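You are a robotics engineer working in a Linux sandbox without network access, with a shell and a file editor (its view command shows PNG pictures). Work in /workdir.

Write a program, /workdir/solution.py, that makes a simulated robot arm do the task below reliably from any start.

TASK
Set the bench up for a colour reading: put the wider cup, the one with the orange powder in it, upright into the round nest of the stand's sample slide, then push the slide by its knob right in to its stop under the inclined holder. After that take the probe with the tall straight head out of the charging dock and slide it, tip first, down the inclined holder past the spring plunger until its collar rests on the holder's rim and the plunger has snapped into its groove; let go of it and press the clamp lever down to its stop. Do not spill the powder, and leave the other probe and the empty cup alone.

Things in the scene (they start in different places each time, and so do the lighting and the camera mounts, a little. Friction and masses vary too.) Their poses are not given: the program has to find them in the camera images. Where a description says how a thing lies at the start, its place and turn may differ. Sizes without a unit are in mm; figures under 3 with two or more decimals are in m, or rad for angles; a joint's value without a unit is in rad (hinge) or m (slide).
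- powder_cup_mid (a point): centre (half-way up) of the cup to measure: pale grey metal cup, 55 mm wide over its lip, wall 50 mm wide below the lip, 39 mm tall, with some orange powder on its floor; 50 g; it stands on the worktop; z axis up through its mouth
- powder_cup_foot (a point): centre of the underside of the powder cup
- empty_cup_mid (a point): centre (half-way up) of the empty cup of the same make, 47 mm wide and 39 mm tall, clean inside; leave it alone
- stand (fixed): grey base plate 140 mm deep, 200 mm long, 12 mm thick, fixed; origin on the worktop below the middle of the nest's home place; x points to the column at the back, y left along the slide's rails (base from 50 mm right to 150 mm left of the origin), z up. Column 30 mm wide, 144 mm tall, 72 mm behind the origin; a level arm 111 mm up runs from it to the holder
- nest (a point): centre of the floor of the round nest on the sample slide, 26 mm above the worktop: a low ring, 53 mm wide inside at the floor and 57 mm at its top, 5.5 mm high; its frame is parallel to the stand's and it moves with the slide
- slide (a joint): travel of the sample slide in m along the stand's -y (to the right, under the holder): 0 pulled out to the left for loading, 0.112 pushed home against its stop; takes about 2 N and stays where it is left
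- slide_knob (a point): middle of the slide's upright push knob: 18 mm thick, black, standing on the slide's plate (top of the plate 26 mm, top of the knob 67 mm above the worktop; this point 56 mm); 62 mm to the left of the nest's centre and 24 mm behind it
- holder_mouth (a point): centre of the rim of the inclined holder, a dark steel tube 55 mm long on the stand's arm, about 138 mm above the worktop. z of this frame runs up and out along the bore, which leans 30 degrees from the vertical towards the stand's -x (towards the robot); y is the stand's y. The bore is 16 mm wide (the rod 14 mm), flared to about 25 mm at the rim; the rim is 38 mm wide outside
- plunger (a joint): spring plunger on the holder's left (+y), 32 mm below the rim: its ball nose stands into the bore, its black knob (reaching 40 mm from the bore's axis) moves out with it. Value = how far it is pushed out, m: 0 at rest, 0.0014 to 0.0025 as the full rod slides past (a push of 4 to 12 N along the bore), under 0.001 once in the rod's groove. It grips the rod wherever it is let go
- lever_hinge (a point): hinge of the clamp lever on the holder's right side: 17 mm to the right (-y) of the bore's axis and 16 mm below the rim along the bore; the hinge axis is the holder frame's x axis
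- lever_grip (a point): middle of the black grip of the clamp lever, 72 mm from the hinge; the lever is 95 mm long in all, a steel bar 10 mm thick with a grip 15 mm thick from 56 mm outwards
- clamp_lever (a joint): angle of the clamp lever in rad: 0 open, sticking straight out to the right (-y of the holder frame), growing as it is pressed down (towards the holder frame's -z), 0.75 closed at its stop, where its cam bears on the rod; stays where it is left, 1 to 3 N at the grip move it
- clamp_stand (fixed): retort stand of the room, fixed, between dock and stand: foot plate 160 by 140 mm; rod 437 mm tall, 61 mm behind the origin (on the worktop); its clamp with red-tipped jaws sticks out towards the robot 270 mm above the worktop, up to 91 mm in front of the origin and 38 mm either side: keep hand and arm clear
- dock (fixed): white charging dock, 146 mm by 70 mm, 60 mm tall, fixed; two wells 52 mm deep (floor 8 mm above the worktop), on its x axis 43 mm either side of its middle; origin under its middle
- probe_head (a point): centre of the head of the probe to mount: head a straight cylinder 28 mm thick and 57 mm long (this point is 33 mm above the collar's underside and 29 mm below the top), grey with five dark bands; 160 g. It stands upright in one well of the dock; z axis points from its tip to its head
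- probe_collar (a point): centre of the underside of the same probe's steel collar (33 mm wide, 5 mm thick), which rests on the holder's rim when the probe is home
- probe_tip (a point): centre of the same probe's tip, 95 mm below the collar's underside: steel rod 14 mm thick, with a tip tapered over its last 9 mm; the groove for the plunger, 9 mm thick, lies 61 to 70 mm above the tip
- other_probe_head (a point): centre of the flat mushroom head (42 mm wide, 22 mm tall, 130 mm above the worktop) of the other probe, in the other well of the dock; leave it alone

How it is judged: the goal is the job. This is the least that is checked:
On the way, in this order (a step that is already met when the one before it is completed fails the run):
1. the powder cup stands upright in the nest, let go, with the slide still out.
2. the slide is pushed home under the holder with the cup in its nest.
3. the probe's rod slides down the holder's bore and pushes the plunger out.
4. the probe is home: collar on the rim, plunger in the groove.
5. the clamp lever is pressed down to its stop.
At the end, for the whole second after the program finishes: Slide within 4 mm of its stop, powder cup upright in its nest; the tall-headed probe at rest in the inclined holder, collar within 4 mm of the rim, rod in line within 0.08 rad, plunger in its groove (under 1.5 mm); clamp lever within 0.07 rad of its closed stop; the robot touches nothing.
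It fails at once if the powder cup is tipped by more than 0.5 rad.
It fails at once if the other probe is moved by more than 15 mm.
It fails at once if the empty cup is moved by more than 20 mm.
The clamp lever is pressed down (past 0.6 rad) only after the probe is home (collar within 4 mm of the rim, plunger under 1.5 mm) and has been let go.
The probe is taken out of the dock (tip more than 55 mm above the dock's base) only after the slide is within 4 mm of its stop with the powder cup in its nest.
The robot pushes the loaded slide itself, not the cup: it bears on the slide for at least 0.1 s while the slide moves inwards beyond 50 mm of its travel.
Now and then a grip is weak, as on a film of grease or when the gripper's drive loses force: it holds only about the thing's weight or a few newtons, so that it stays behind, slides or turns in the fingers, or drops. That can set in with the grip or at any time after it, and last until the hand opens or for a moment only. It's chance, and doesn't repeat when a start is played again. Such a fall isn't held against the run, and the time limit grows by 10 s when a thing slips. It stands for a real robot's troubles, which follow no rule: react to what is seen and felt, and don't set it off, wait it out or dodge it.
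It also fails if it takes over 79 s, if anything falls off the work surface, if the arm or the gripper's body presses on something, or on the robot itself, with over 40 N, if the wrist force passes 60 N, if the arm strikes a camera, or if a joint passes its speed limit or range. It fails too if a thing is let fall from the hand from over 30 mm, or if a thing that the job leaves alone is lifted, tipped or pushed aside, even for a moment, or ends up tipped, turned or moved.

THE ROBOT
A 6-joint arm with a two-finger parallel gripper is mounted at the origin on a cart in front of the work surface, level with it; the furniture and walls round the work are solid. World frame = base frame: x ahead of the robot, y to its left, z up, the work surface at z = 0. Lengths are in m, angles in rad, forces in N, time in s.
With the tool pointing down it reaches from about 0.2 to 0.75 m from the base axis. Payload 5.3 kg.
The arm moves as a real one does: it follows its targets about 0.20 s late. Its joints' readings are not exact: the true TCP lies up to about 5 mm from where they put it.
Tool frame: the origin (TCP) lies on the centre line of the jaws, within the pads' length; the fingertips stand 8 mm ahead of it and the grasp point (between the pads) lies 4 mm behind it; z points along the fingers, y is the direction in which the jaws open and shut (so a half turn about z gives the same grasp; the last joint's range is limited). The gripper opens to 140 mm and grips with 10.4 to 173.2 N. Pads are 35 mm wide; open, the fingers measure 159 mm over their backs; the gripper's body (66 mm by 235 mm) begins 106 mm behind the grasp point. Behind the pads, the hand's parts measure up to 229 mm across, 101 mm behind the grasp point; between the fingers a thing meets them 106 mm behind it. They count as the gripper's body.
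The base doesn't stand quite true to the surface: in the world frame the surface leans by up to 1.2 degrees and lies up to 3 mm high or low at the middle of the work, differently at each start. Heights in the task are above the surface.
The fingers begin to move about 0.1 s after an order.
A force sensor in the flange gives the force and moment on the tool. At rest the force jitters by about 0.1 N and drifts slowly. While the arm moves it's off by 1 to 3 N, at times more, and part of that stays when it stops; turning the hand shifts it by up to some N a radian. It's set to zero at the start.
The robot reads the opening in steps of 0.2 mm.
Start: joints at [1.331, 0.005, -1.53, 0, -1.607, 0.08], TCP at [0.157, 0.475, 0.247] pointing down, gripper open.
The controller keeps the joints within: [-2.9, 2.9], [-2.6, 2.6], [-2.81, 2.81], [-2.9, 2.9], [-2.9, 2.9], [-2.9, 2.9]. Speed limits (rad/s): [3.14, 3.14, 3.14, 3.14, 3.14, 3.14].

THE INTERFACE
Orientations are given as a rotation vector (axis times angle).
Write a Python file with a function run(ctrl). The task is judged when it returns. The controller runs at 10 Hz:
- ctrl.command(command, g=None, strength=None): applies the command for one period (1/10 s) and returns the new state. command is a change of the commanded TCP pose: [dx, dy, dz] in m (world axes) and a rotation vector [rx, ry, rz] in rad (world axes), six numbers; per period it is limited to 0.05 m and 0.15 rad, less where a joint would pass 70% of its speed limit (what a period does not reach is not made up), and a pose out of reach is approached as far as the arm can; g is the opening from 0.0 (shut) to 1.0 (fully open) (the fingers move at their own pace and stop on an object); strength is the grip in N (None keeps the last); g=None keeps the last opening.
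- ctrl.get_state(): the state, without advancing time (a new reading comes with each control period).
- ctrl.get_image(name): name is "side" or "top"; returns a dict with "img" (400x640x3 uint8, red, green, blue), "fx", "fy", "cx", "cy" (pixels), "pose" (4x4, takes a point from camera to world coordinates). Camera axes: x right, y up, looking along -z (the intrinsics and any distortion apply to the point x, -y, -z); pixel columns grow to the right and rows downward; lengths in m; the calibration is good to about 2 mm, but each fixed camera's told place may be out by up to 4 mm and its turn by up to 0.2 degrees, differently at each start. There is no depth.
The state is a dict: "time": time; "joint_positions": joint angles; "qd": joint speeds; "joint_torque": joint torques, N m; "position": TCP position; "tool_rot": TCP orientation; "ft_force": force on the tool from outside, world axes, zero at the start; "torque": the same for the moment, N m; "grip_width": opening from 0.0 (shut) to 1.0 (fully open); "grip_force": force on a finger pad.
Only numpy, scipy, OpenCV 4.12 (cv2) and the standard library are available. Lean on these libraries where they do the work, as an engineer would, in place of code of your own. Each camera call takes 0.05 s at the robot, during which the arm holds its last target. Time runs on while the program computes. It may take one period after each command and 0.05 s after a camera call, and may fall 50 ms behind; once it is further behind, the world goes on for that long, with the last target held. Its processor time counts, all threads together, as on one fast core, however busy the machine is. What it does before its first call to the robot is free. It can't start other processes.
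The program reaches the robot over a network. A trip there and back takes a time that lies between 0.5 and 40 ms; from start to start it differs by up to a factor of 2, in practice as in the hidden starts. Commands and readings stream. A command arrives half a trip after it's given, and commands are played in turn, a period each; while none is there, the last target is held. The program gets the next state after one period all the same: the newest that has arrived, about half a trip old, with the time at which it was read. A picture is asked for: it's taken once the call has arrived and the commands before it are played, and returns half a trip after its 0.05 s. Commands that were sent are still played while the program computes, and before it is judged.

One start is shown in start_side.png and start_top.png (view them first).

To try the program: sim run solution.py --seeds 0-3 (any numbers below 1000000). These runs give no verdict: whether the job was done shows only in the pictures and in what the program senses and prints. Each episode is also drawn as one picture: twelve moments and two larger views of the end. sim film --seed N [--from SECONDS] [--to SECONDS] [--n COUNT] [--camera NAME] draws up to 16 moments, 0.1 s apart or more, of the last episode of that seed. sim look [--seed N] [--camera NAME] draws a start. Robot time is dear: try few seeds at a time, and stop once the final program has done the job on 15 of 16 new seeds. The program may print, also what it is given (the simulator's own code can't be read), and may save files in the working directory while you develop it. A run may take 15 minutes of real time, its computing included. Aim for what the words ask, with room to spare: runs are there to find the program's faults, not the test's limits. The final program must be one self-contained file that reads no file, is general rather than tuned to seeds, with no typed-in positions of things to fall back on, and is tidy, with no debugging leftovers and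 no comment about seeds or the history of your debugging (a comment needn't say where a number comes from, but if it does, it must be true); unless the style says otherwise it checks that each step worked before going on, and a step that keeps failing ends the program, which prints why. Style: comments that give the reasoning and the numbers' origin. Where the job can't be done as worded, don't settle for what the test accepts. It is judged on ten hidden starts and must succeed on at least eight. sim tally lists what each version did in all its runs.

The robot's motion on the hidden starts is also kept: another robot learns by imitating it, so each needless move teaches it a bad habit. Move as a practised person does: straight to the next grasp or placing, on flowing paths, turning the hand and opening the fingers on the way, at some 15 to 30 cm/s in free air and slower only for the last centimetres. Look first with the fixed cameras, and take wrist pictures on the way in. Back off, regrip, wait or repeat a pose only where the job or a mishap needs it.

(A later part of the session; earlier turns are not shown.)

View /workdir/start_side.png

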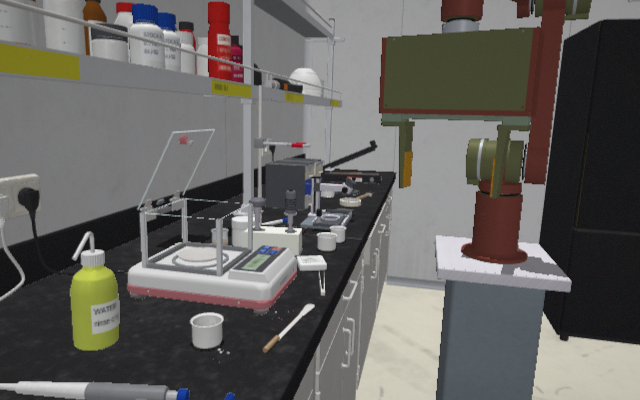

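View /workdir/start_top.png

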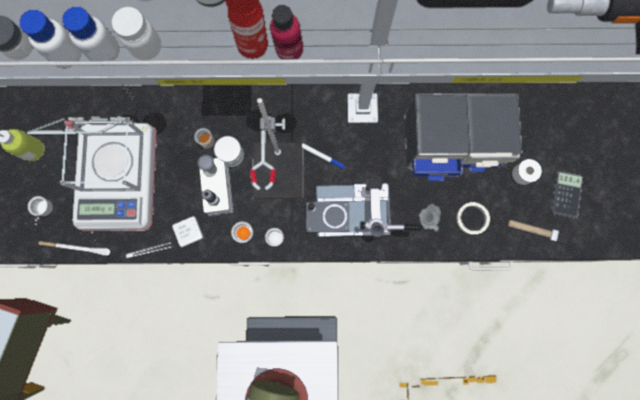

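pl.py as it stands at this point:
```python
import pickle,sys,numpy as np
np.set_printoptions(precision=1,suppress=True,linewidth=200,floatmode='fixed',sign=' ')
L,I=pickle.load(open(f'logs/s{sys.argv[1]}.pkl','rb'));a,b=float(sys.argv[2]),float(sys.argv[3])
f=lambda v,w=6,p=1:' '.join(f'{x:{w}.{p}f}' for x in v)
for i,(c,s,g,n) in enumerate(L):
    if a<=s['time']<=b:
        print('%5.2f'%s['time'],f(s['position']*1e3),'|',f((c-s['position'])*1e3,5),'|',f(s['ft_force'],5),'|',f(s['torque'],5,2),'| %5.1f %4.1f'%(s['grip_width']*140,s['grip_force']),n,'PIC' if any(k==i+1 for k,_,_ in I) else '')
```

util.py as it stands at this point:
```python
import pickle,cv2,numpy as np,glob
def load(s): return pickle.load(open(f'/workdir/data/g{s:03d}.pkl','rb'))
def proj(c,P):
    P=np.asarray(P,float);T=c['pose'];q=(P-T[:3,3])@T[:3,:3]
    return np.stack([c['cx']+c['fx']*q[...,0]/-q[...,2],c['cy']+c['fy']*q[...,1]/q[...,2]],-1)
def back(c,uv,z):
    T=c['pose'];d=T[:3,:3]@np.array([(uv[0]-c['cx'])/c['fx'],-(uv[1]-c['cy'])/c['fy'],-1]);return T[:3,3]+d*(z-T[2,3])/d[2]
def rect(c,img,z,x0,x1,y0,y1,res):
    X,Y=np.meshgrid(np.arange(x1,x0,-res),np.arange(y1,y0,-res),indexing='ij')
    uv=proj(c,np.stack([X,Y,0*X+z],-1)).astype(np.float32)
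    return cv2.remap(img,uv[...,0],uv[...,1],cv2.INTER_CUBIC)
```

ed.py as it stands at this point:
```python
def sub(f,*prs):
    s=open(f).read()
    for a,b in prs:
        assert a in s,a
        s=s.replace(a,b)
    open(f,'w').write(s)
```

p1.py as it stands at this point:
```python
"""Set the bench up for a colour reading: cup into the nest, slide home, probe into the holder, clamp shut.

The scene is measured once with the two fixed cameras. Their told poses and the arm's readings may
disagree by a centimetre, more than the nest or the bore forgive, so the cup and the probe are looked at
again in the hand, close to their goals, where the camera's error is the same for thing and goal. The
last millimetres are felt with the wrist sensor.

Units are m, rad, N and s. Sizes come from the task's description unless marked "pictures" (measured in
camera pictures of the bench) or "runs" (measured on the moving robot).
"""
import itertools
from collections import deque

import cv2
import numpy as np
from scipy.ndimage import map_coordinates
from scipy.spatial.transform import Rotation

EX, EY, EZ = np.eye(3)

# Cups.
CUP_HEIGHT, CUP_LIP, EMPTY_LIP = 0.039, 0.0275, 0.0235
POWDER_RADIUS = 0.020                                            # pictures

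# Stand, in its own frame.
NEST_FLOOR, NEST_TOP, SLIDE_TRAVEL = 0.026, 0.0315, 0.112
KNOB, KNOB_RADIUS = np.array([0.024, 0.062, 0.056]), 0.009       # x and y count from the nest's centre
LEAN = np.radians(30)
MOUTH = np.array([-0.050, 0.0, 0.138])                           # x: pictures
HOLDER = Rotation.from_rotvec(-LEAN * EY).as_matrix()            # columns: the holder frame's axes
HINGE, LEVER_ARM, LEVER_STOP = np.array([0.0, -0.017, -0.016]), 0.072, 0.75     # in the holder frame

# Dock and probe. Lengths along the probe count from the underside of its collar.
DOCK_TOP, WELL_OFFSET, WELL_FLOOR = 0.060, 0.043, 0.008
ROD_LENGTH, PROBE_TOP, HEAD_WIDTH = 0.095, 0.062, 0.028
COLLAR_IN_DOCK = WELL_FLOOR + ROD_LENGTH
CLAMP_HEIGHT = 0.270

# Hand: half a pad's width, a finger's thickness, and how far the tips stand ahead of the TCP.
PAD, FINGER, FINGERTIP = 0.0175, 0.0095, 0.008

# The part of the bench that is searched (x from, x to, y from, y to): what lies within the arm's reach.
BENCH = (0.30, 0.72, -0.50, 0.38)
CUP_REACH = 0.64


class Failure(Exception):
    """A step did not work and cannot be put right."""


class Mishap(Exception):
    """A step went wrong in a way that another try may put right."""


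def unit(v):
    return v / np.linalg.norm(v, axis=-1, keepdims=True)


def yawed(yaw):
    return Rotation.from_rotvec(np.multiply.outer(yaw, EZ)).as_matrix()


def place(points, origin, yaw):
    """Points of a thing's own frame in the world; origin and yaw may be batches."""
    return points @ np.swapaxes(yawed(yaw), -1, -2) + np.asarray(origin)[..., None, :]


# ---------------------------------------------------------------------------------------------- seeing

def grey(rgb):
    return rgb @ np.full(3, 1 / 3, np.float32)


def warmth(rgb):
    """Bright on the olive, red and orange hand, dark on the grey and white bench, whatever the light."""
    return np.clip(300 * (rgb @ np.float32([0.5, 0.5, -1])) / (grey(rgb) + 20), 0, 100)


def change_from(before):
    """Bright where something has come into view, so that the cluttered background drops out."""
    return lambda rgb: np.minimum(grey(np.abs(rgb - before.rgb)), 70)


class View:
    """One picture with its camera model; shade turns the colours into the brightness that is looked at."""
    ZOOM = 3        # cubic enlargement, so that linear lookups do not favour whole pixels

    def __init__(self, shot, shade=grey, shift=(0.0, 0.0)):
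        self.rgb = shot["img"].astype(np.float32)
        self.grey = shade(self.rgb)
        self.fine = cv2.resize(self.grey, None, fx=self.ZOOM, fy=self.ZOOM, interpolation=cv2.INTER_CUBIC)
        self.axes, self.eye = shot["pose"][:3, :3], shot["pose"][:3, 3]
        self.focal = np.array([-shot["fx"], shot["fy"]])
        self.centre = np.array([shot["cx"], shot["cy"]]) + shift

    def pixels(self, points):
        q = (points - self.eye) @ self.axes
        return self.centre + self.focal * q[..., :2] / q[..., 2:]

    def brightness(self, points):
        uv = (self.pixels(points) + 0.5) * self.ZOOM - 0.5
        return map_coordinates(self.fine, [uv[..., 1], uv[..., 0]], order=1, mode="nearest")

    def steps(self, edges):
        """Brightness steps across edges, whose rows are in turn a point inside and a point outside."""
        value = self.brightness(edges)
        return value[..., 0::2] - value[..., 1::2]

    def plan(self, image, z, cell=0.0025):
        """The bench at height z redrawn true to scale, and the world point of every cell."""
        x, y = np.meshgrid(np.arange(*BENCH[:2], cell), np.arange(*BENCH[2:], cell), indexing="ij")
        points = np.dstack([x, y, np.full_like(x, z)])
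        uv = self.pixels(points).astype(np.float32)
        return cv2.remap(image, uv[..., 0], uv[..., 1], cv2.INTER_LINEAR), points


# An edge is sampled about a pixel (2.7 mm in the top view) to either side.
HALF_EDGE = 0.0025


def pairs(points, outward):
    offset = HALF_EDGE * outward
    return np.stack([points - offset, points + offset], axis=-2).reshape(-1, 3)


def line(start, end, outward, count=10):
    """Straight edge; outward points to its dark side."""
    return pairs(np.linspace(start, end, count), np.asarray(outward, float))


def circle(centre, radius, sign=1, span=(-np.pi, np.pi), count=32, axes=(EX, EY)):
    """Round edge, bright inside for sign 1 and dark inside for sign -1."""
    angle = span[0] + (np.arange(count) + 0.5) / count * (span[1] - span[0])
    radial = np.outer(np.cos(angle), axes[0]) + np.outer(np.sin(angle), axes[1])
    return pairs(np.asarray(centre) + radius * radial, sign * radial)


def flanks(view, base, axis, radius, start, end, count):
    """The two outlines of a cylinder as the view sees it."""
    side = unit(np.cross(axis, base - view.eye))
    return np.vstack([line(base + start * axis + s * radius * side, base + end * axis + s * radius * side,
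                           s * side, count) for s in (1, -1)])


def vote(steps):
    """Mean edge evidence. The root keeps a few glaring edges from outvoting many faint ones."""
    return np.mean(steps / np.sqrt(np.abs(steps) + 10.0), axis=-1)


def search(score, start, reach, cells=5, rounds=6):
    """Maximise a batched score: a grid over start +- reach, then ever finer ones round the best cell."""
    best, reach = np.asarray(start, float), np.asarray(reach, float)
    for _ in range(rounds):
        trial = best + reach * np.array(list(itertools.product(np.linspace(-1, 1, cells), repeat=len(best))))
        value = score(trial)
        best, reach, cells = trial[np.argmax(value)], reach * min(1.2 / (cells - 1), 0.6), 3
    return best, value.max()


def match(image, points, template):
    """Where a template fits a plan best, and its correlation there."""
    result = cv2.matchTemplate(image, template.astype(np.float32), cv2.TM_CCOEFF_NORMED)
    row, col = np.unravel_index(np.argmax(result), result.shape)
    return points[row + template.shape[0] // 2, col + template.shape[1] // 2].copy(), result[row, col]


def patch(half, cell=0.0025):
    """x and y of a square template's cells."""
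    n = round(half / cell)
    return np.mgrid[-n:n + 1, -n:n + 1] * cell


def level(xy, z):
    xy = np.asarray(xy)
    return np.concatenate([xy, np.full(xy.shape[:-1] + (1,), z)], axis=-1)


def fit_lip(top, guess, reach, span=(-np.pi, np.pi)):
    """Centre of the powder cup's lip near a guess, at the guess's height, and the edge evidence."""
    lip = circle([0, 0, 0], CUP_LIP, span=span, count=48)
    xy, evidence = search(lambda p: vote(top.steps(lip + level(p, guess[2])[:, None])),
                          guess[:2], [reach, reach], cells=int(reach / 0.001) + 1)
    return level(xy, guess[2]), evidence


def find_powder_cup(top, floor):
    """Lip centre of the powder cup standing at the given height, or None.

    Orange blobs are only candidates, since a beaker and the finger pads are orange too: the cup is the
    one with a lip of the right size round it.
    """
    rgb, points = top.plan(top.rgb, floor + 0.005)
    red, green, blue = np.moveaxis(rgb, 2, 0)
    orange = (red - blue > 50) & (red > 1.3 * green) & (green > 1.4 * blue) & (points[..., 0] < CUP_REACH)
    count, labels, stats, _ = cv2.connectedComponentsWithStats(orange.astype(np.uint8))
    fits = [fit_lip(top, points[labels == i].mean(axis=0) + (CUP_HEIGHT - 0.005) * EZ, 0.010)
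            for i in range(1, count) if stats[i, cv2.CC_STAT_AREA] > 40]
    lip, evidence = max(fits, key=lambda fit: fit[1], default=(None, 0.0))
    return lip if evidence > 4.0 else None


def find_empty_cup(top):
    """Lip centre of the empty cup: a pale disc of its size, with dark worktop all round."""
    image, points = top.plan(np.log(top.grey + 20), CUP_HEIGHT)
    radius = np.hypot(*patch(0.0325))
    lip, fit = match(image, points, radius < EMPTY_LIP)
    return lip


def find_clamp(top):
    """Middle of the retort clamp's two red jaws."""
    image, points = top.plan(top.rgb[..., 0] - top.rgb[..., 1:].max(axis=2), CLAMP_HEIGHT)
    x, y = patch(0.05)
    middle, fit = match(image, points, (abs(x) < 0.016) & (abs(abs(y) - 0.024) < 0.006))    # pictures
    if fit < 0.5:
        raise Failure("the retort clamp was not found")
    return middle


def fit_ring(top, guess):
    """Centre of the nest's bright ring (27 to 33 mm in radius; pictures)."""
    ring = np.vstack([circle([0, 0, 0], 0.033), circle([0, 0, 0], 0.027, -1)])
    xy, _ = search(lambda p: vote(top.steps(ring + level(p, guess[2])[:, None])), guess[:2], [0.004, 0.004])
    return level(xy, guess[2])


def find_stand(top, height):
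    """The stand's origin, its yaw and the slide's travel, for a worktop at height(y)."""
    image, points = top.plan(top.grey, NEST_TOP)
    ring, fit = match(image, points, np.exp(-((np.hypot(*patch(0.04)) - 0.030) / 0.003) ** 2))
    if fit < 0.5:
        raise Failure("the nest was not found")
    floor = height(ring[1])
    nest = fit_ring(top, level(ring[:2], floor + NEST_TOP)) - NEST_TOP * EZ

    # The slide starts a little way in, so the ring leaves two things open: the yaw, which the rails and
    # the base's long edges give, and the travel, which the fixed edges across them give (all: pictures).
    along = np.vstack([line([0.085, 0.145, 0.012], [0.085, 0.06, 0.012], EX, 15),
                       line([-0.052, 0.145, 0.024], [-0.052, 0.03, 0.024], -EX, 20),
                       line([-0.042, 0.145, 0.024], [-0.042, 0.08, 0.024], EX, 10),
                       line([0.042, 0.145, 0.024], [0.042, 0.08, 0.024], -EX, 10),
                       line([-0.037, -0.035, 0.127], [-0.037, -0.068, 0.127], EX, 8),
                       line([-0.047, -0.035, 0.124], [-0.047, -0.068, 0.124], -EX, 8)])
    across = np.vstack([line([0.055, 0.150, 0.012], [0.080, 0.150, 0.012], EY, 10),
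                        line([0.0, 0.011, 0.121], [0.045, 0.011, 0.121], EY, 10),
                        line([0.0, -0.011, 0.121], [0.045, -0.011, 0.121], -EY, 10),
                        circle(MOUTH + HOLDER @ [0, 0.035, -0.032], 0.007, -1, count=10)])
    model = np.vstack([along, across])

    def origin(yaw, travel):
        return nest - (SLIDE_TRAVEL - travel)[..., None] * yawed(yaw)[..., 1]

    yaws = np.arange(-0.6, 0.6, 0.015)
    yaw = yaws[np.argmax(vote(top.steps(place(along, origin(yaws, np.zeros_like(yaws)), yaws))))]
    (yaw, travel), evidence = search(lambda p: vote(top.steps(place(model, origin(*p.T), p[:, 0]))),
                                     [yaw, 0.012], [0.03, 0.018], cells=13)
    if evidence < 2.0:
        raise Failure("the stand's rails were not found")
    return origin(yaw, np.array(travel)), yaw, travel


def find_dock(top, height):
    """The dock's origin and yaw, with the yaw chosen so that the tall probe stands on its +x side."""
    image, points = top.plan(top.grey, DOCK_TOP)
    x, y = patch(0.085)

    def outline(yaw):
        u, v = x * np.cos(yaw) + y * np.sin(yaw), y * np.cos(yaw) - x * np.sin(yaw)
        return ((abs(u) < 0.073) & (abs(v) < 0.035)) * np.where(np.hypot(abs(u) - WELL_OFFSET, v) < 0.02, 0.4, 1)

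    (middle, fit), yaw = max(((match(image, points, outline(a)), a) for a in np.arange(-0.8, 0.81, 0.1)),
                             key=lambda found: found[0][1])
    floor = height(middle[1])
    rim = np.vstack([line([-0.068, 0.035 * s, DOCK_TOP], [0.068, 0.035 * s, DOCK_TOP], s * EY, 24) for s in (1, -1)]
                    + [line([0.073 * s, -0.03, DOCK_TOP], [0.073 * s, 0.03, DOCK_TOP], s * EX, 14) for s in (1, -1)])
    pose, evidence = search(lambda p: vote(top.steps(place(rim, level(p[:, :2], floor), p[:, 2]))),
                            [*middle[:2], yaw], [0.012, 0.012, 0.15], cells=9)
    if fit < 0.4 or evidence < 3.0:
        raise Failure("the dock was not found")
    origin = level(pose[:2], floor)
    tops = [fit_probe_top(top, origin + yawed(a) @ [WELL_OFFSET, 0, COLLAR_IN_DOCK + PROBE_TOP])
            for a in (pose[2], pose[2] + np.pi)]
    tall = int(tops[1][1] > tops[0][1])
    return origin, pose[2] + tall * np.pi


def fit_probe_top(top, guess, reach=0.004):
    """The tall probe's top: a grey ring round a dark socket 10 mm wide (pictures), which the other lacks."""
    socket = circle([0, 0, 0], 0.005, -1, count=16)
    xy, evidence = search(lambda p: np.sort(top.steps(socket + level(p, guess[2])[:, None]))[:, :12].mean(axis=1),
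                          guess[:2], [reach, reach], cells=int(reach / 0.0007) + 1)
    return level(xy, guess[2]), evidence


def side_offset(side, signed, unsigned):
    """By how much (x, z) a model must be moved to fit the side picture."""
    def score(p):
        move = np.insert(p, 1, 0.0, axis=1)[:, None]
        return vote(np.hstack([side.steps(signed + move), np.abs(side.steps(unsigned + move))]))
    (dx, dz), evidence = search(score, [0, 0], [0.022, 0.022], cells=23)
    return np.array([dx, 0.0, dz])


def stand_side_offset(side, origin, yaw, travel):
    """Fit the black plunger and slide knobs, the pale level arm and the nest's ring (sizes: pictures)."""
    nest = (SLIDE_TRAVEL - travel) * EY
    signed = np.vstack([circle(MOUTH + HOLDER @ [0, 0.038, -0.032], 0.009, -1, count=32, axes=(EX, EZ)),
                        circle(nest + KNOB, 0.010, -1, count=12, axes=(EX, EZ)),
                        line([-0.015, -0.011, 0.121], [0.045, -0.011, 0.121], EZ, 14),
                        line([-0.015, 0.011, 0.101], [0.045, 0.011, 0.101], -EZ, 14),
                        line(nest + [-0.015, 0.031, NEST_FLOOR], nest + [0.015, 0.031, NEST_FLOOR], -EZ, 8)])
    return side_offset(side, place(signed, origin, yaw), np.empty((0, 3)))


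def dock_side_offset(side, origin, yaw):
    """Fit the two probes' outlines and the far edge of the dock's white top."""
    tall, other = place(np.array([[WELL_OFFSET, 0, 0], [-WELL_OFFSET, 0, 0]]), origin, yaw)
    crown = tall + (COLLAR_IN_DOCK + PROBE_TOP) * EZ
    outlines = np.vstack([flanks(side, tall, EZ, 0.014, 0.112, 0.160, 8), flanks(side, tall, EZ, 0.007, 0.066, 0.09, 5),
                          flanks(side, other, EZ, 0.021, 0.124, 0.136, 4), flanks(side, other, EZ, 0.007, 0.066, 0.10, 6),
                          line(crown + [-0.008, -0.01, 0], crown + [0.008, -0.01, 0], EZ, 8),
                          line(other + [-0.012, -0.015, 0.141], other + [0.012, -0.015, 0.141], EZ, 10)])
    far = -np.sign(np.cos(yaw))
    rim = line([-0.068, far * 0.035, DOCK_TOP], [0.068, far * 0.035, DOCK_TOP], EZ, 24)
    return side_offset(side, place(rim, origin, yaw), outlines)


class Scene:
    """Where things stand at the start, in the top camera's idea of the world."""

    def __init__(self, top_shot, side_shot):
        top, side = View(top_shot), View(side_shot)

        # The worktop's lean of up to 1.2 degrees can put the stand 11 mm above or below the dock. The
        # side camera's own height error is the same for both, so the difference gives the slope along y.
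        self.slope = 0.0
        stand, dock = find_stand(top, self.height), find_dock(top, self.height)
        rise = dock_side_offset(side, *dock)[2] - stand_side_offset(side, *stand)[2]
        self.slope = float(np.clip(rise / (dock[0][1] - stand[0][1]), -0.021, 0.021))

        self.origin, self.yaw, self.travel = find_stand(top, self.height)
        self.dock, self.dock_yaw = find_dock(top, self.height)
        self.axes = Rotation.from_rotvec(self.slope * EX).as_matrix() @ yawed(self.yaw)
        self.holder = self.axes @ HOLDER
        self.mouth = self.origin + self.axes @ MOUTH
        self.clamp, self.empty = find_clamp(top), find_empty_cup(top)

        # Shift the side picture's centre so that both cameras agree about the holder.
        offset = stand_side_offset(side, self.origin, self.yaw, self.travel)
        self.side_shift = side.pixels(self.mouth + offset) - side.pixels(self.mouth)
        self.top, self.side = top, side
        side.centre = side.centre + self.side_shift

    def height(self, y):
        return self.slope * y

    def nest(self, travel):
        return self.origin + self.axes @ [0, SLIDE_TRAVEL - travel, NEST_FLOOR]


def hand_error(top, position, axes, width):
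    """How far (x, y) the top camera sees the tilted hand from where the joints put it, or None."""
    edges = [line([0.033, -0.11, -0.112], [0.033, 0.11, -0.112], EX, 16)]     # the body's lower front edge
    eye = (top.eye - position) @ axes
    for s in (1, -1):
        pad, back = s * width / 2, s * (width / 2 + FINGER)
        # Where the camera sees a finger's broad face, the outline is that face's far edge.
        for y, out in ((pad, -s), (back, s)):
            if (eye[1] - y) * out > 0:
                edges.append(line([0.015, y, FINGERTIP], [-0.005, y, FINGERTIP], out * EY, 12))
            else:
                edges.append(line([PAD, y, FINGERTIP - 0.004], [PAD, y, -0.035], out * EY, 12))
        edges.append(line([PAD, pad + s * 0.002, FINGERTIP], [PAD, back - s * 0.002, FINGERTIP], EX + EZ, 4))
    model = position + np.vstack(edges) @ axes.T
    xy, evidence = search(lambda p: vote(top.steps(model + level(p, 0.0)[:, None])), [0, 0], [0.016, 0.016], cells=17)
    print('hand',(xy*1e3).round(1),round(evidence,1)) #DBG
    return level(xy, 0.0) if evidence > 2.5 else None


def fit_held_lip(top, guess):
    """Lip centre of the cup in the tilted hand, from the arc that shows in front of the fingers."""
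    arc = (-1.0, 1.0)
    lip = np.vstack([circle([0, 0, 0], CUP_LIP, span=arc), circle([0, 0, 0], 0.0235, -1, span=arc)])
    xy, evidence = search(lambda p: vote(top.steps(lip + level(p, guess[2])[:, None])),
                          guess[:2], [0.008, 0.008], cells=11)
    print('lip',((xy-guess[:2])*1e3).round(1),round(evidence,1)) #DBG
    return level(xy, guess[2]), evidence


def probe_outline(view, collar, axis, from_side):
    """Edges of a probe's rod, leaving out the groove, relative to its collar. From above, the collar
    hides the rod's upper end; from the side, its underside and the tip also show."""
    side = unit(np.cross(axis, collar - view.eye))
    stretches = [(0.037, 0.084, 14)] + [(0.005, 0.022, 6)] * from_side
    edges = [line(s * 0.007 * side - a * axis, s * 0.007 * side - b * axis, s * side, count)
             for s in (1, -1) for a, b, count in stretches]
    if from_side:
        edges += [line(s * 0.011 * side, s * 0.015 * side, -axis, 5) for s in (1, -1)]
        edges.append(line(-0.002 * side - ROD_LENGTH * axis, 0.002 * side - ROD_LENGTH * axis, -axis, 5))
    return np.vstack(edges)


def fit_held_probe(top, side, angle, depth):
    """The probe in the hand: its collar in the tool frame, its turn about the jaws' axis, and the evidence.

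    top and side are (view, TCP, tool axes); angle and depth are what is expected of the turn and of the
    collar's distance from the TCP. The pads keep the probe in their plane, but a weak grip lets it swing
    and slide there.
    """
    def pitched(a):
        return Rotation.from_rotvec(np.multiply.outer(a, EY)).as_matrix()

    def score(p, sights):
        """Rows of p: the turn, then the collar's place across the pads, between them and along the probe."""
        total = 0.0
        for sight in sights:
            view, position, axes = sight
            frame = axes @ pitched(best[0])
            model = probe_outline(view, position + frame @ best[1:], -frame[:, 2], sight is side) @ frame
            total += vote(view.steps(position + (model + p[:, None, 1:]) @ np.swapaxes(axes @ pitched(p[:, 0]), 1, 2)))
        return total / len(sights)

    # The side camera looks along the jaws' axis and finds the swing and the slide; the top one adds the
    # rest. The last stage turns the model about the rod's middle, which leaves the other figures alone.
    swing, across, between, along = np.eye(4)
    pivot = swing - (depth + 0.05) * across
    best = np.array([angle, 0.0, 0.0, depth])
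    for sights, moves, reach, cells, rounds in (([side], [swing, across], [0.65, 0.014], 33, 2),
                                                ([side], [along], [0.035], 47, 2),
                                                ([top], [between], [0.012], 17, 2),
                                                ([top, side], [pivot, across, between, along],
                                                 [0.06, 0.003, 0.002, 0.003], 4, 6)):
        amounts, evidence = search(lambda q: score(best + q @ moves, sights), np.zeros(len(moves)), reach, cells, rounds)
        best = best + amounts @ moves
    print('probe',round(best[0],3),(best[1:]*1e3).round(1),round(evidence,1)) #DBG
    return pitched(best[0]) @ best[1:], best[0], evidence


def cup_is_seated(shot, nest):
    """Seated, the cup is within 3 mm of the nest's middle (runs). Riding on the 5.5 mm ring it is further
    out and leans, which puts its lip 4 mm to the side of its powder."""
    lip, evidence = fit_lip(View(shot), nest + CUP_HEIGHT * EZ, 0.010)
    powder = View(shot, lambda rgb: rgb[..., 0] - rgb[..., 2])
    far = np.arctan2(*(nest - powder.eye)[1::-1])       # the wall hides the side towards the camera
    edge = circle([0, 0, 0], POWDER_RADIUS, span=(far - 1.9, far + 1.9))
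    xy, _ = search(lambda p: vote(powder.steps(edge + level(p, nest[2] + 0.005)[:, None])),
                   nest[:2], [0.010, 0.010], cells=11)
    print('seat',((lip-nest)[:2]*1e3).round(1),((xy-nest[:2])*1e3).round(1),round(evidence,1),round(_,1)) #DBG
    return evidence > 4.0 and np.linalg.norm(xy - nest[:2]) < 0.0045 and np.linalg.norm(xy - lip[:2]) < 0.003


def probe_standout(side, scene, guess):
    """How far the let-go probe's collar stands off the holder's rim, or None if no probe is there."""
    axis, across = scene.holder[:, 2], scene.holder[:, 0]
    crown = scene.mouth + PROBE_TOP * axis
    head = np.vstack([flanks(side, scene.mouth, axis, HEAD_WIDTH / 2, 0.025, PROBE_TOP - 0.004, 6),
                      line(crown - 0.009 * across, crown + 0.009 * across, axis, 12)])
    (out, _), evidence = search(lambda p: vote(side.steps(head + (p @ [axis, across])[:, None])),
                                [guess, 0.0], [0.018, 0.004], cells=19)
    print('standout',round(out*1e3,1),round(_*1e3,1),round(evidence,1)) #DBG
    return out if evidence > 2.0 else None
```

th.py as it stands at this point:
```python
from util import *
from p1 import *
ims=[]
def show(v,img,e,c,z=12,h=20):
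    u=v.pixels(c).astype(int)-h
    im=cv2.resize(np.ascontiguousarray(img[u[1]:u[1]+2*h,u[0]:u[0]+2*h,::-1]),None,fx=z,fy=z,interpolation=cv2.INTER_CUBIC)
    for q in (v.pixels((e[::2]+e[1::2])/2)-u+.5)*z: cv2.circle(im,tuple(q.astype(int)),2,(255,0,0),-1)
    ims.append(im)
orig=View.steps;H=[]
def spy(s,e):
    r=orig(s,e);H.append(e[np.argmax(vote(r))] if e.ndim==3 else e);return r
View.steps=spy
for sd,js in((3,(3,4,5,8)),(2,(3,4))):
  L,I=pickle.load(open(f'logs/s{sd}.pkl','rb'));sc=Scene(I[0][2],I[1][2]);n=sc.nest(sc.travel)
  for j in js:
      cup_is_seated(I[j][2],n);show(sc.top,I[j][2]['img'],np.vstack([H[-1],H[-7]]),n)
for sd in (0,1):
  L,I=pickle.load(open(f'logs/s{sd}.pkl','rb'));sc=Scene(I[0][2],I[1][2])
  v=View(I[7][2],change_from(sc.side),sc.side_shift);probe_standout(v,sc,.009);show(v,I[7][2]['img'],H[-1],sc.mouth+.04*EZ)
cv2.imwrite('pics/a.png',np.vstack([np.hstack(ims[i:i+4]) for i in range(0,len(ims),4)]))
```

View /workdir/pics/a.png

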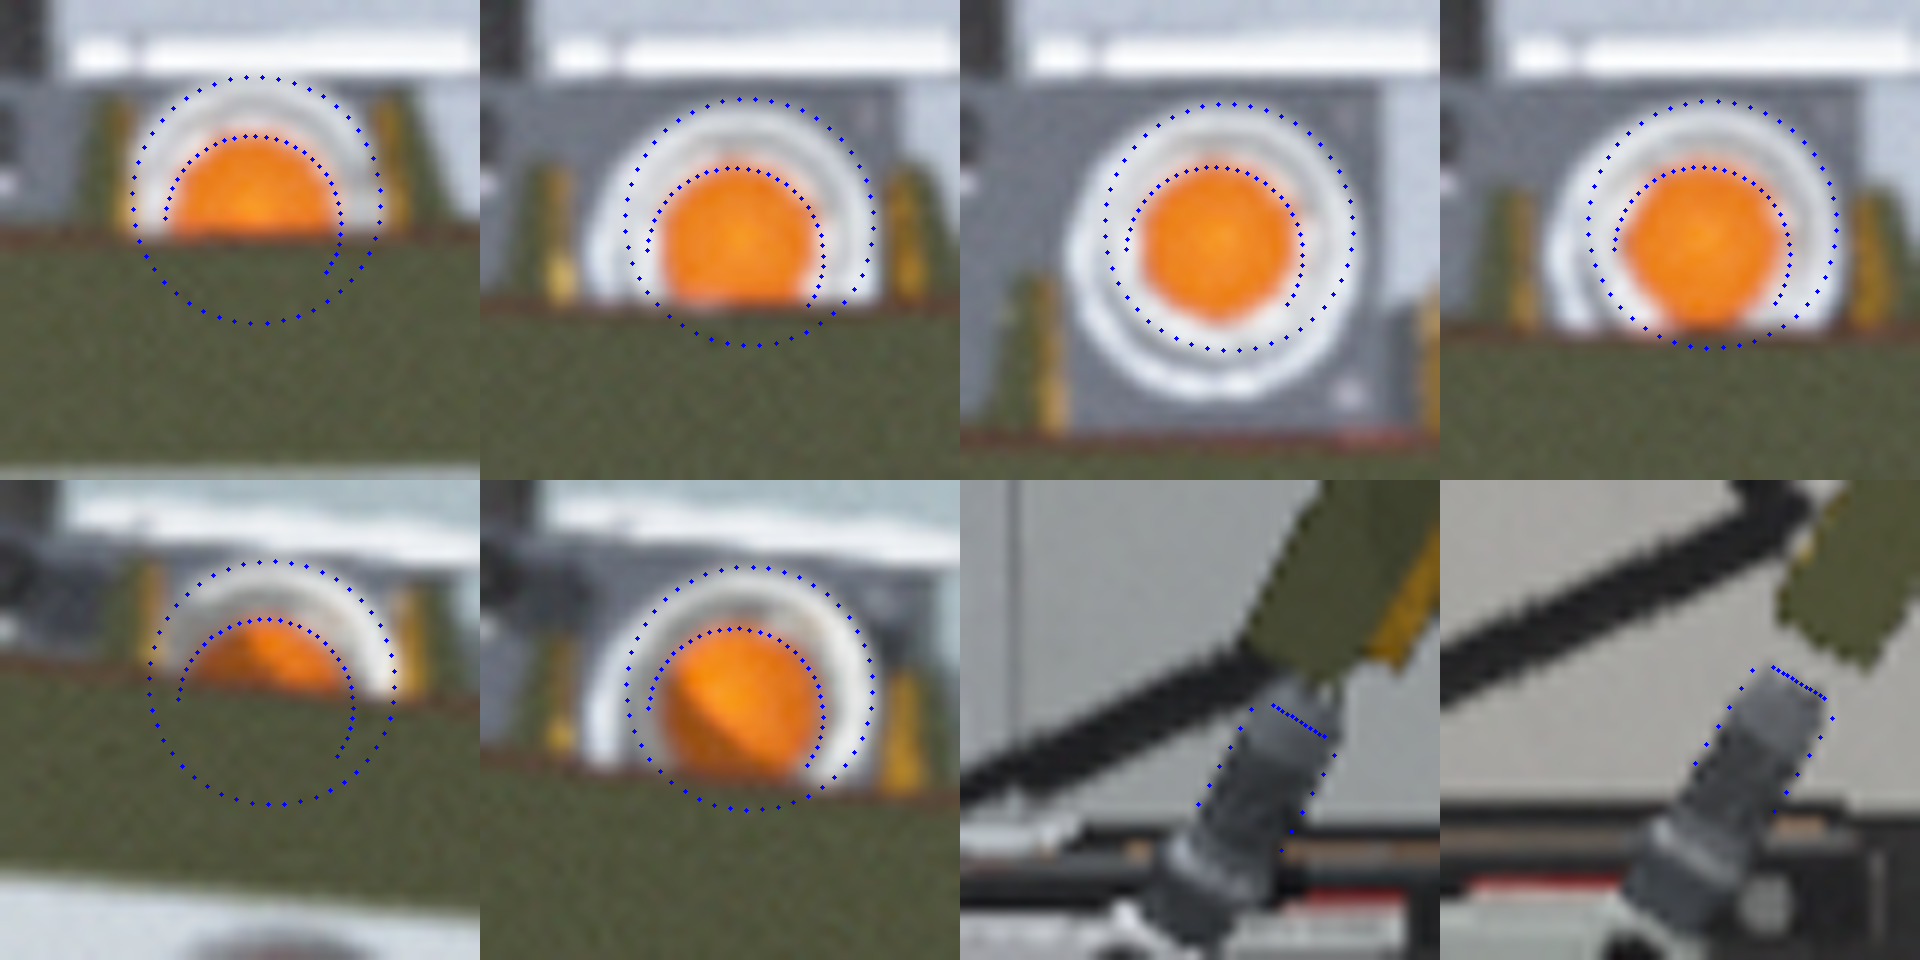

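```bash
cd /workdir; python3 pl.py 2 15.7 17 | cut -c1-130; python3 - <<'E' 2>/dev/null
from util import *
from p1 import *
from scipy.optimize import least_squares
d=load(0);T=d['top'][0];S=d['side'][0]
def ray(c,uv):
    M=c['pose'];v=M[:3,:3]@np.array([(uv[0]-c['cx'])/c['fx'],-(uv[1]-c['cy'])/c['fy'],-1]);return M[:3,3],v/np.linalg.norm(v)
def tri(a,b):
    a=(np.array(a)+.5)/2.5-.5;b=(np.array(b)-[0,1000]+.5)/2.5-.5
    A=0;B=0
    for c,uv in((T,a),(S,b)):
        o,v=ray(c,uv);P=np.eye(3)-np.outer(v,v);A=A+P;B=B+P@o
    p=np.linalg.solve(A,B);return p.round(4),(proj(T,p)-a).round(1)
print(tri((290,315),(512,1345)),tri((345,452),(607,1522)),tri((405,550),(728,1690)), back(T,(415/2.5,300/2.5),.02),back(T,(405/2.5,556/2.5),.02),back(T,(205/2.5,552/2.5),.04))
R=[]
for s in range(20):
    d=load(s);sc=Scene(d['top'][0],d['side'][0]);l=find_powder_cup(sc.top,0);l=find_powder_cup(sc.top,sc.height(l[1]))
    v=View(d['top'][0],lambda r:r[...,0]-r[...,2]);far=np.arctan2(*(l-v.eye)[1::-1]);foot=l-.039*EZ
    out=[]
    for z in(.003,.006,.009):
        rs=np.arange(.016,.024,.0002)
        out.append([rs[np.argmax([v.steps(circle(foot+z*EZ,r,span=(far+a-.4,far+a+.4),count=8)).mean() for r in rs])] for a in(-1.4,0,1.4)])
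    R.append(out);print(s,round(np.linalg.norm((l-v.eye)[:2]),2),(np.array(out)*1e3).round(1).tolist(), sc.clamp.round(3))
print(np.mean(R,0)*1e3,np.std(R,0)*1e3)
E
```

```text
15.72  590.9  210.9  231.0 |  32.4  29.2 -20.1 |  -1.1  -0.6   1.2 |  0.06 -0.05 -0.02 |  56.0  0.0 go<pick_probe 
15.82  606.6  224.3  227.2 |  20.9  19.3 -33.1 |  -1.2  -0.3   2.1 |  0.10 -0.09 -0.03 |  56.0  0.0 go<pick_probe 
15.93  614.9  232.8  217.6 |  12.7  11.0 -36.2 |  -2.3  -0.7   2.0 |  0.02  0.12 -0.03 |  56.0  0.0 go<pick_probe 
16.02  621.0  236.4  204.8 |   6.6   7.4 -35.0 |  -3.8 -31.8   8.9 | -3.21  0.18 -0.09 |  56.0  0.0 go<pick_probe 
16.12  627.2  235.3  196.0 |   0.4   8.5 -37.8 |  -0.6 -40.8  10.6 | -4.33 -0.33 -0.58 |  56.0  0.0 go<pick_probe 
(array([0.6395, 0.3521, 0.3204]), array([0.5, 0.9])) (array([0.5501, 0.3583, 0.1664]), array([-0.7, -1.8])) (array([0.4592, 0.3404, 0.0158]), array([0.3, 1.1])) [0.74181969 0.34053976 0.02      ] [0.45448612 0.33876133 0.02      ] [0.45640533 0.54838276 0.04      ]
0 0.17 [[17.4, 20.0, 18.6], [17.4, 19.6, 18.6], [17.4, 19.4, 18.6]] [0.55  0.008 0.27 ]
1 0.16 [[18.6, 19.0, 18.4], [18.4, 18.6, 18.4], [18.2, 18.2, 18.2]] [0.548 0.015 0.27 ]
2 0.34 [[18.2, 22.0, 18.6], [18.0, 21.4, 18.4], [17.8, 20.6, 18.2]] [0.548 0.01  0.27 ]
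3 0.25 [[17.4, 20.6, 17.2], [17.2, 20.0, 17.2], [17.2, 19.4, 17.2]] [0.54  0.008 0.27 ]
4 0.2 [[17.2, 20.2, 18.4], [17.2, 19.8, 18.4], [17.2, 19.4, 18.2]] [0.545 0.013 0.27 ]
5 0.23 [[17.4, 20.2, 18.0], [17.4, 19.8, 17.8], [17.2, 19.2, 18.0]] [0.545 0.005 0.27 ]
6 0.29 [[18.4, 21.2, 18.6], [18.4, 20.6, 18.6], [18.4, 20.0, 18.4]] [0.55 0.01 0.27]
7 0.24 [[17.6, 20.6, 17.8], [17.8, 20.0, 17.6], [17.6, 19.4, 17.8]] [0.545 0.008 0.27 ]
8 0.24 [[17.6, 20.8, 19.2], [17.4, 20.2, 19.2], [17.2, 19.8, 19.2]] [0.548 0.01  0.27 ]
9 0.18 [[18.6, 19.8, 17.4], [18.6, 19.2, 17.2], [18.6, 18.8, 17.2]] [0.555 0.015 0.27 ]
10 0.19 [[17.4, 20.0, 18.0], [17.4, 19.4, 18.0], [17.2, 19.0, 17.8]] [0.55 0.01 0.27]
11 0.1 [[17.6, 17.2, 16.0], [17.4, 16.8, 16.0], [17.4, 16.6, 16.0]] [0.538 0.013 0.27 ]
12 0.21 [[17.8, 20.2, 17.2], [17.8, 19.8, 17.2], [17.8, 19.2, 17.0]] [0.543 0.015 0.27 ]
13 0.18 [[17.6, 19.8, 18.2], [17.6, 19.4, 18.0], [17.4, 19.0, 18.0]] [0.55 0.01 0.27]
14 0.26 [[18.0, 20.4, 18.4], [18.2, 19.8, 18.4], [18.2, 19.2, 18.4]] [0.54  0.018 0.27 ]
15 0.14 [[18.0, 19.0, 18.2], [17.8, 18.8, 18.2], [18.0, 18.4, 18.2]] [0.545 0.01  0.27 ]
16 0.19 [[18.6, 19.8, 17.8], [18.6, 19.4, 17.8], [18.4, 19.0, 17.8]] [0.545 0.01  0.27 ]
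17 0.29 [[18.4, 22.2, 18.0], [18.2, 21.6, 18.0], [18.2, 21.0, 17.8]] [0.543 0.008 0.27 ]
18 0.28 [[18.0, 21.8, 18.4], [17.8, 21.2, 18.4], [18.0, 20.6, 18.4]] [0.543 0.015 0.27 ]
19 0.2 [[17.4, 19.6, 18.2], [17.4, 19.0, 18.2], [17.4, 18.6, 18.0]] [0.545 0.013 0.27 ]
[[17.86 20.22 18.03]
 [17.8  19.72 17.98]
 [17.74 19.24 17.92]] [[0.45650849 1.10254252 0.67014924]
 [0.45166359 1.03614671 0.67793805]
 [0.46518813 0.9308061  0.66151342]]
```

```bash
cd /workdir; python3 - <<'E'
from ed import sub
s=open('p1.py').read()
a=s.index('def fit_held_lip');b=s.index('def probe_outline')
s=s[:a]+'''def fit_powder(shot, foot, reach, half_arc):
    """The cup's foot near a guess, from its powder, or None.

    Over the stand the pale lip is lost among ring and rails, while the orange stands out. Only an arc is
    used, since the cup's wall, and the hand if it is there, hide the side towards the camera and the robot.
    """
    top = View(shot, lambda rgb: rgb[..., 0] - rgb[..., 2])
    middle = np.arctan2(*(foot - top.eye)[1::-1]) if half_arc > 1.5 else 0.0
    edge = circle([0, 0, POWDER_TOP], POWDER_RADIUS, span=(middle - half_arc, middle + half_arc))
    xy, evidence = search(lambda p: vote(top.steps(edge + level(p, foot[2])[:, None])),
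                          foot[:2], [reach, reach], cells=11)
    print('powder',((xy-foot[:2])*1e3).round(1),round(evidence,1)) #DBG
    return level(xy, foot[2]) if evidence > 5.0 else None


'''+s[b:]
a=s.index('def cup_is_seated')
s=s[:a]+'''def probe_standout(side, scene, guess):
    """How far the probe's collar stands off the holder's rim, or None if it is not seen there.

    From the side the steel collar is a bright band between the dark head and the dark holder.
    """
    across, left, axis = scene.holder.T
    angle = np.linspace(-0.8, 0.8, 12)[:, None] + np.arctan2(*((side.eye - scene.mouth) @ scene.holder)[:2])
    face = scene.mouth + 0.0165 * (np.sin(angle) * across + np.cos(angle) * left)
    band = np.vstack([pairs(face, -axis), pairs(face + 0.0065 * axis, axis)])
    (out,), evidence = search(lambda p: vote(side.steps(band + (p * axis)[:, None])), [guess], [0.014], cells=29)
    print('standout',round(out*1e3,1),round(evidence,1)) #DBG
    return out if evidence > 1.5 else None
'''
open('p1.py','w').write(s)
sub('p1.py',('POWDER_RADIUS = 0.020                                            # pictures','POWDER_RADIUS, POWDER_TOP = 0.018, 0.018                         # the heap\'s outline from above: pictures'))
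E
python3 - <<'E' 2>/dev/null
from util import *
from p1 import *
for s in range(0,20,2):
    d=load(s);sc=Scene(d['top'][0],d['side'][0]);l=find_powder_cup(sc.top,0);l=find_powder_cup(sc.top,sc.height(l[1]))
    fit_powder(d['top'][0],l-.039*EZ,.008,1.9)
for sd in range(4):
  print('--',sd)
  L,I=pickle.load(open(f'logs/s{sd}.pkl','rb'));sc=Scene(I[0][2],I[1][2]);n=sc.nest(sc.travel)
  a=L[I[3][0]-1][1];b=L[I[3][0]][1];p=.65*a['position']+.35*b['position'];R=Rotation.from_rotvec([a['tool_rot'],b['tool_rot']]).mean([.65,.35]).as_matrix()
  e=hand_error(View(I[3][2],warmth),p,R,.0523);fit_powder(I[3][2],p+e-.012*R[:,2]-.039*EZ,.006,.9)
  fit_powder(I[4][2],n,.01,1.9)
  if sd<2: probe_standout(View(I[7][2],shift=sc.side_shift),sc,.007);probe_standout(View(I[-1][2],shift=sc.side_shift),sc,.007)
E
```

```text
powder [-0.3  0.6] 11.6
powder [0.2 0.4] 12.2
powder [-0.5  0.1] 11.5
powder [-0.1  0.1] 11.1
powder [-1.   0.3] 11.6
powder [-0.6 -0.1] 10.8
powder [-0.1 -0.5] 11.4
powder [-0.4 -0.6] 11.6
powder [ 0.  -0.6] 11.5
powder [0.1 0.6] 11.6
-- 0
hand [ 2.3 -1.5] 7.4
powder [-0.4  2.3] 11.5
powder [1.6 0. ] 11.5
standout -0.5 5.9
standout -0.6 6.2
-- 1
hand [-3.6  2.6] 7.2
powder [0.1 0.3] 11.8
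powder [ 0.  -2.4] 11.6
standout 1.6 5.7
standout 0.9 4.5
-- 2
hand [3.1 0.4] 7.6
powder [-1.8  0.5] 10.7
powder [ 2.1 -0.4] 11.2
-- 3
hand [ 1.1 -4.4] 7.6
powder [ 1.  -0.5] 11.7
powder [ 0.1 -0.3] 11.4
```

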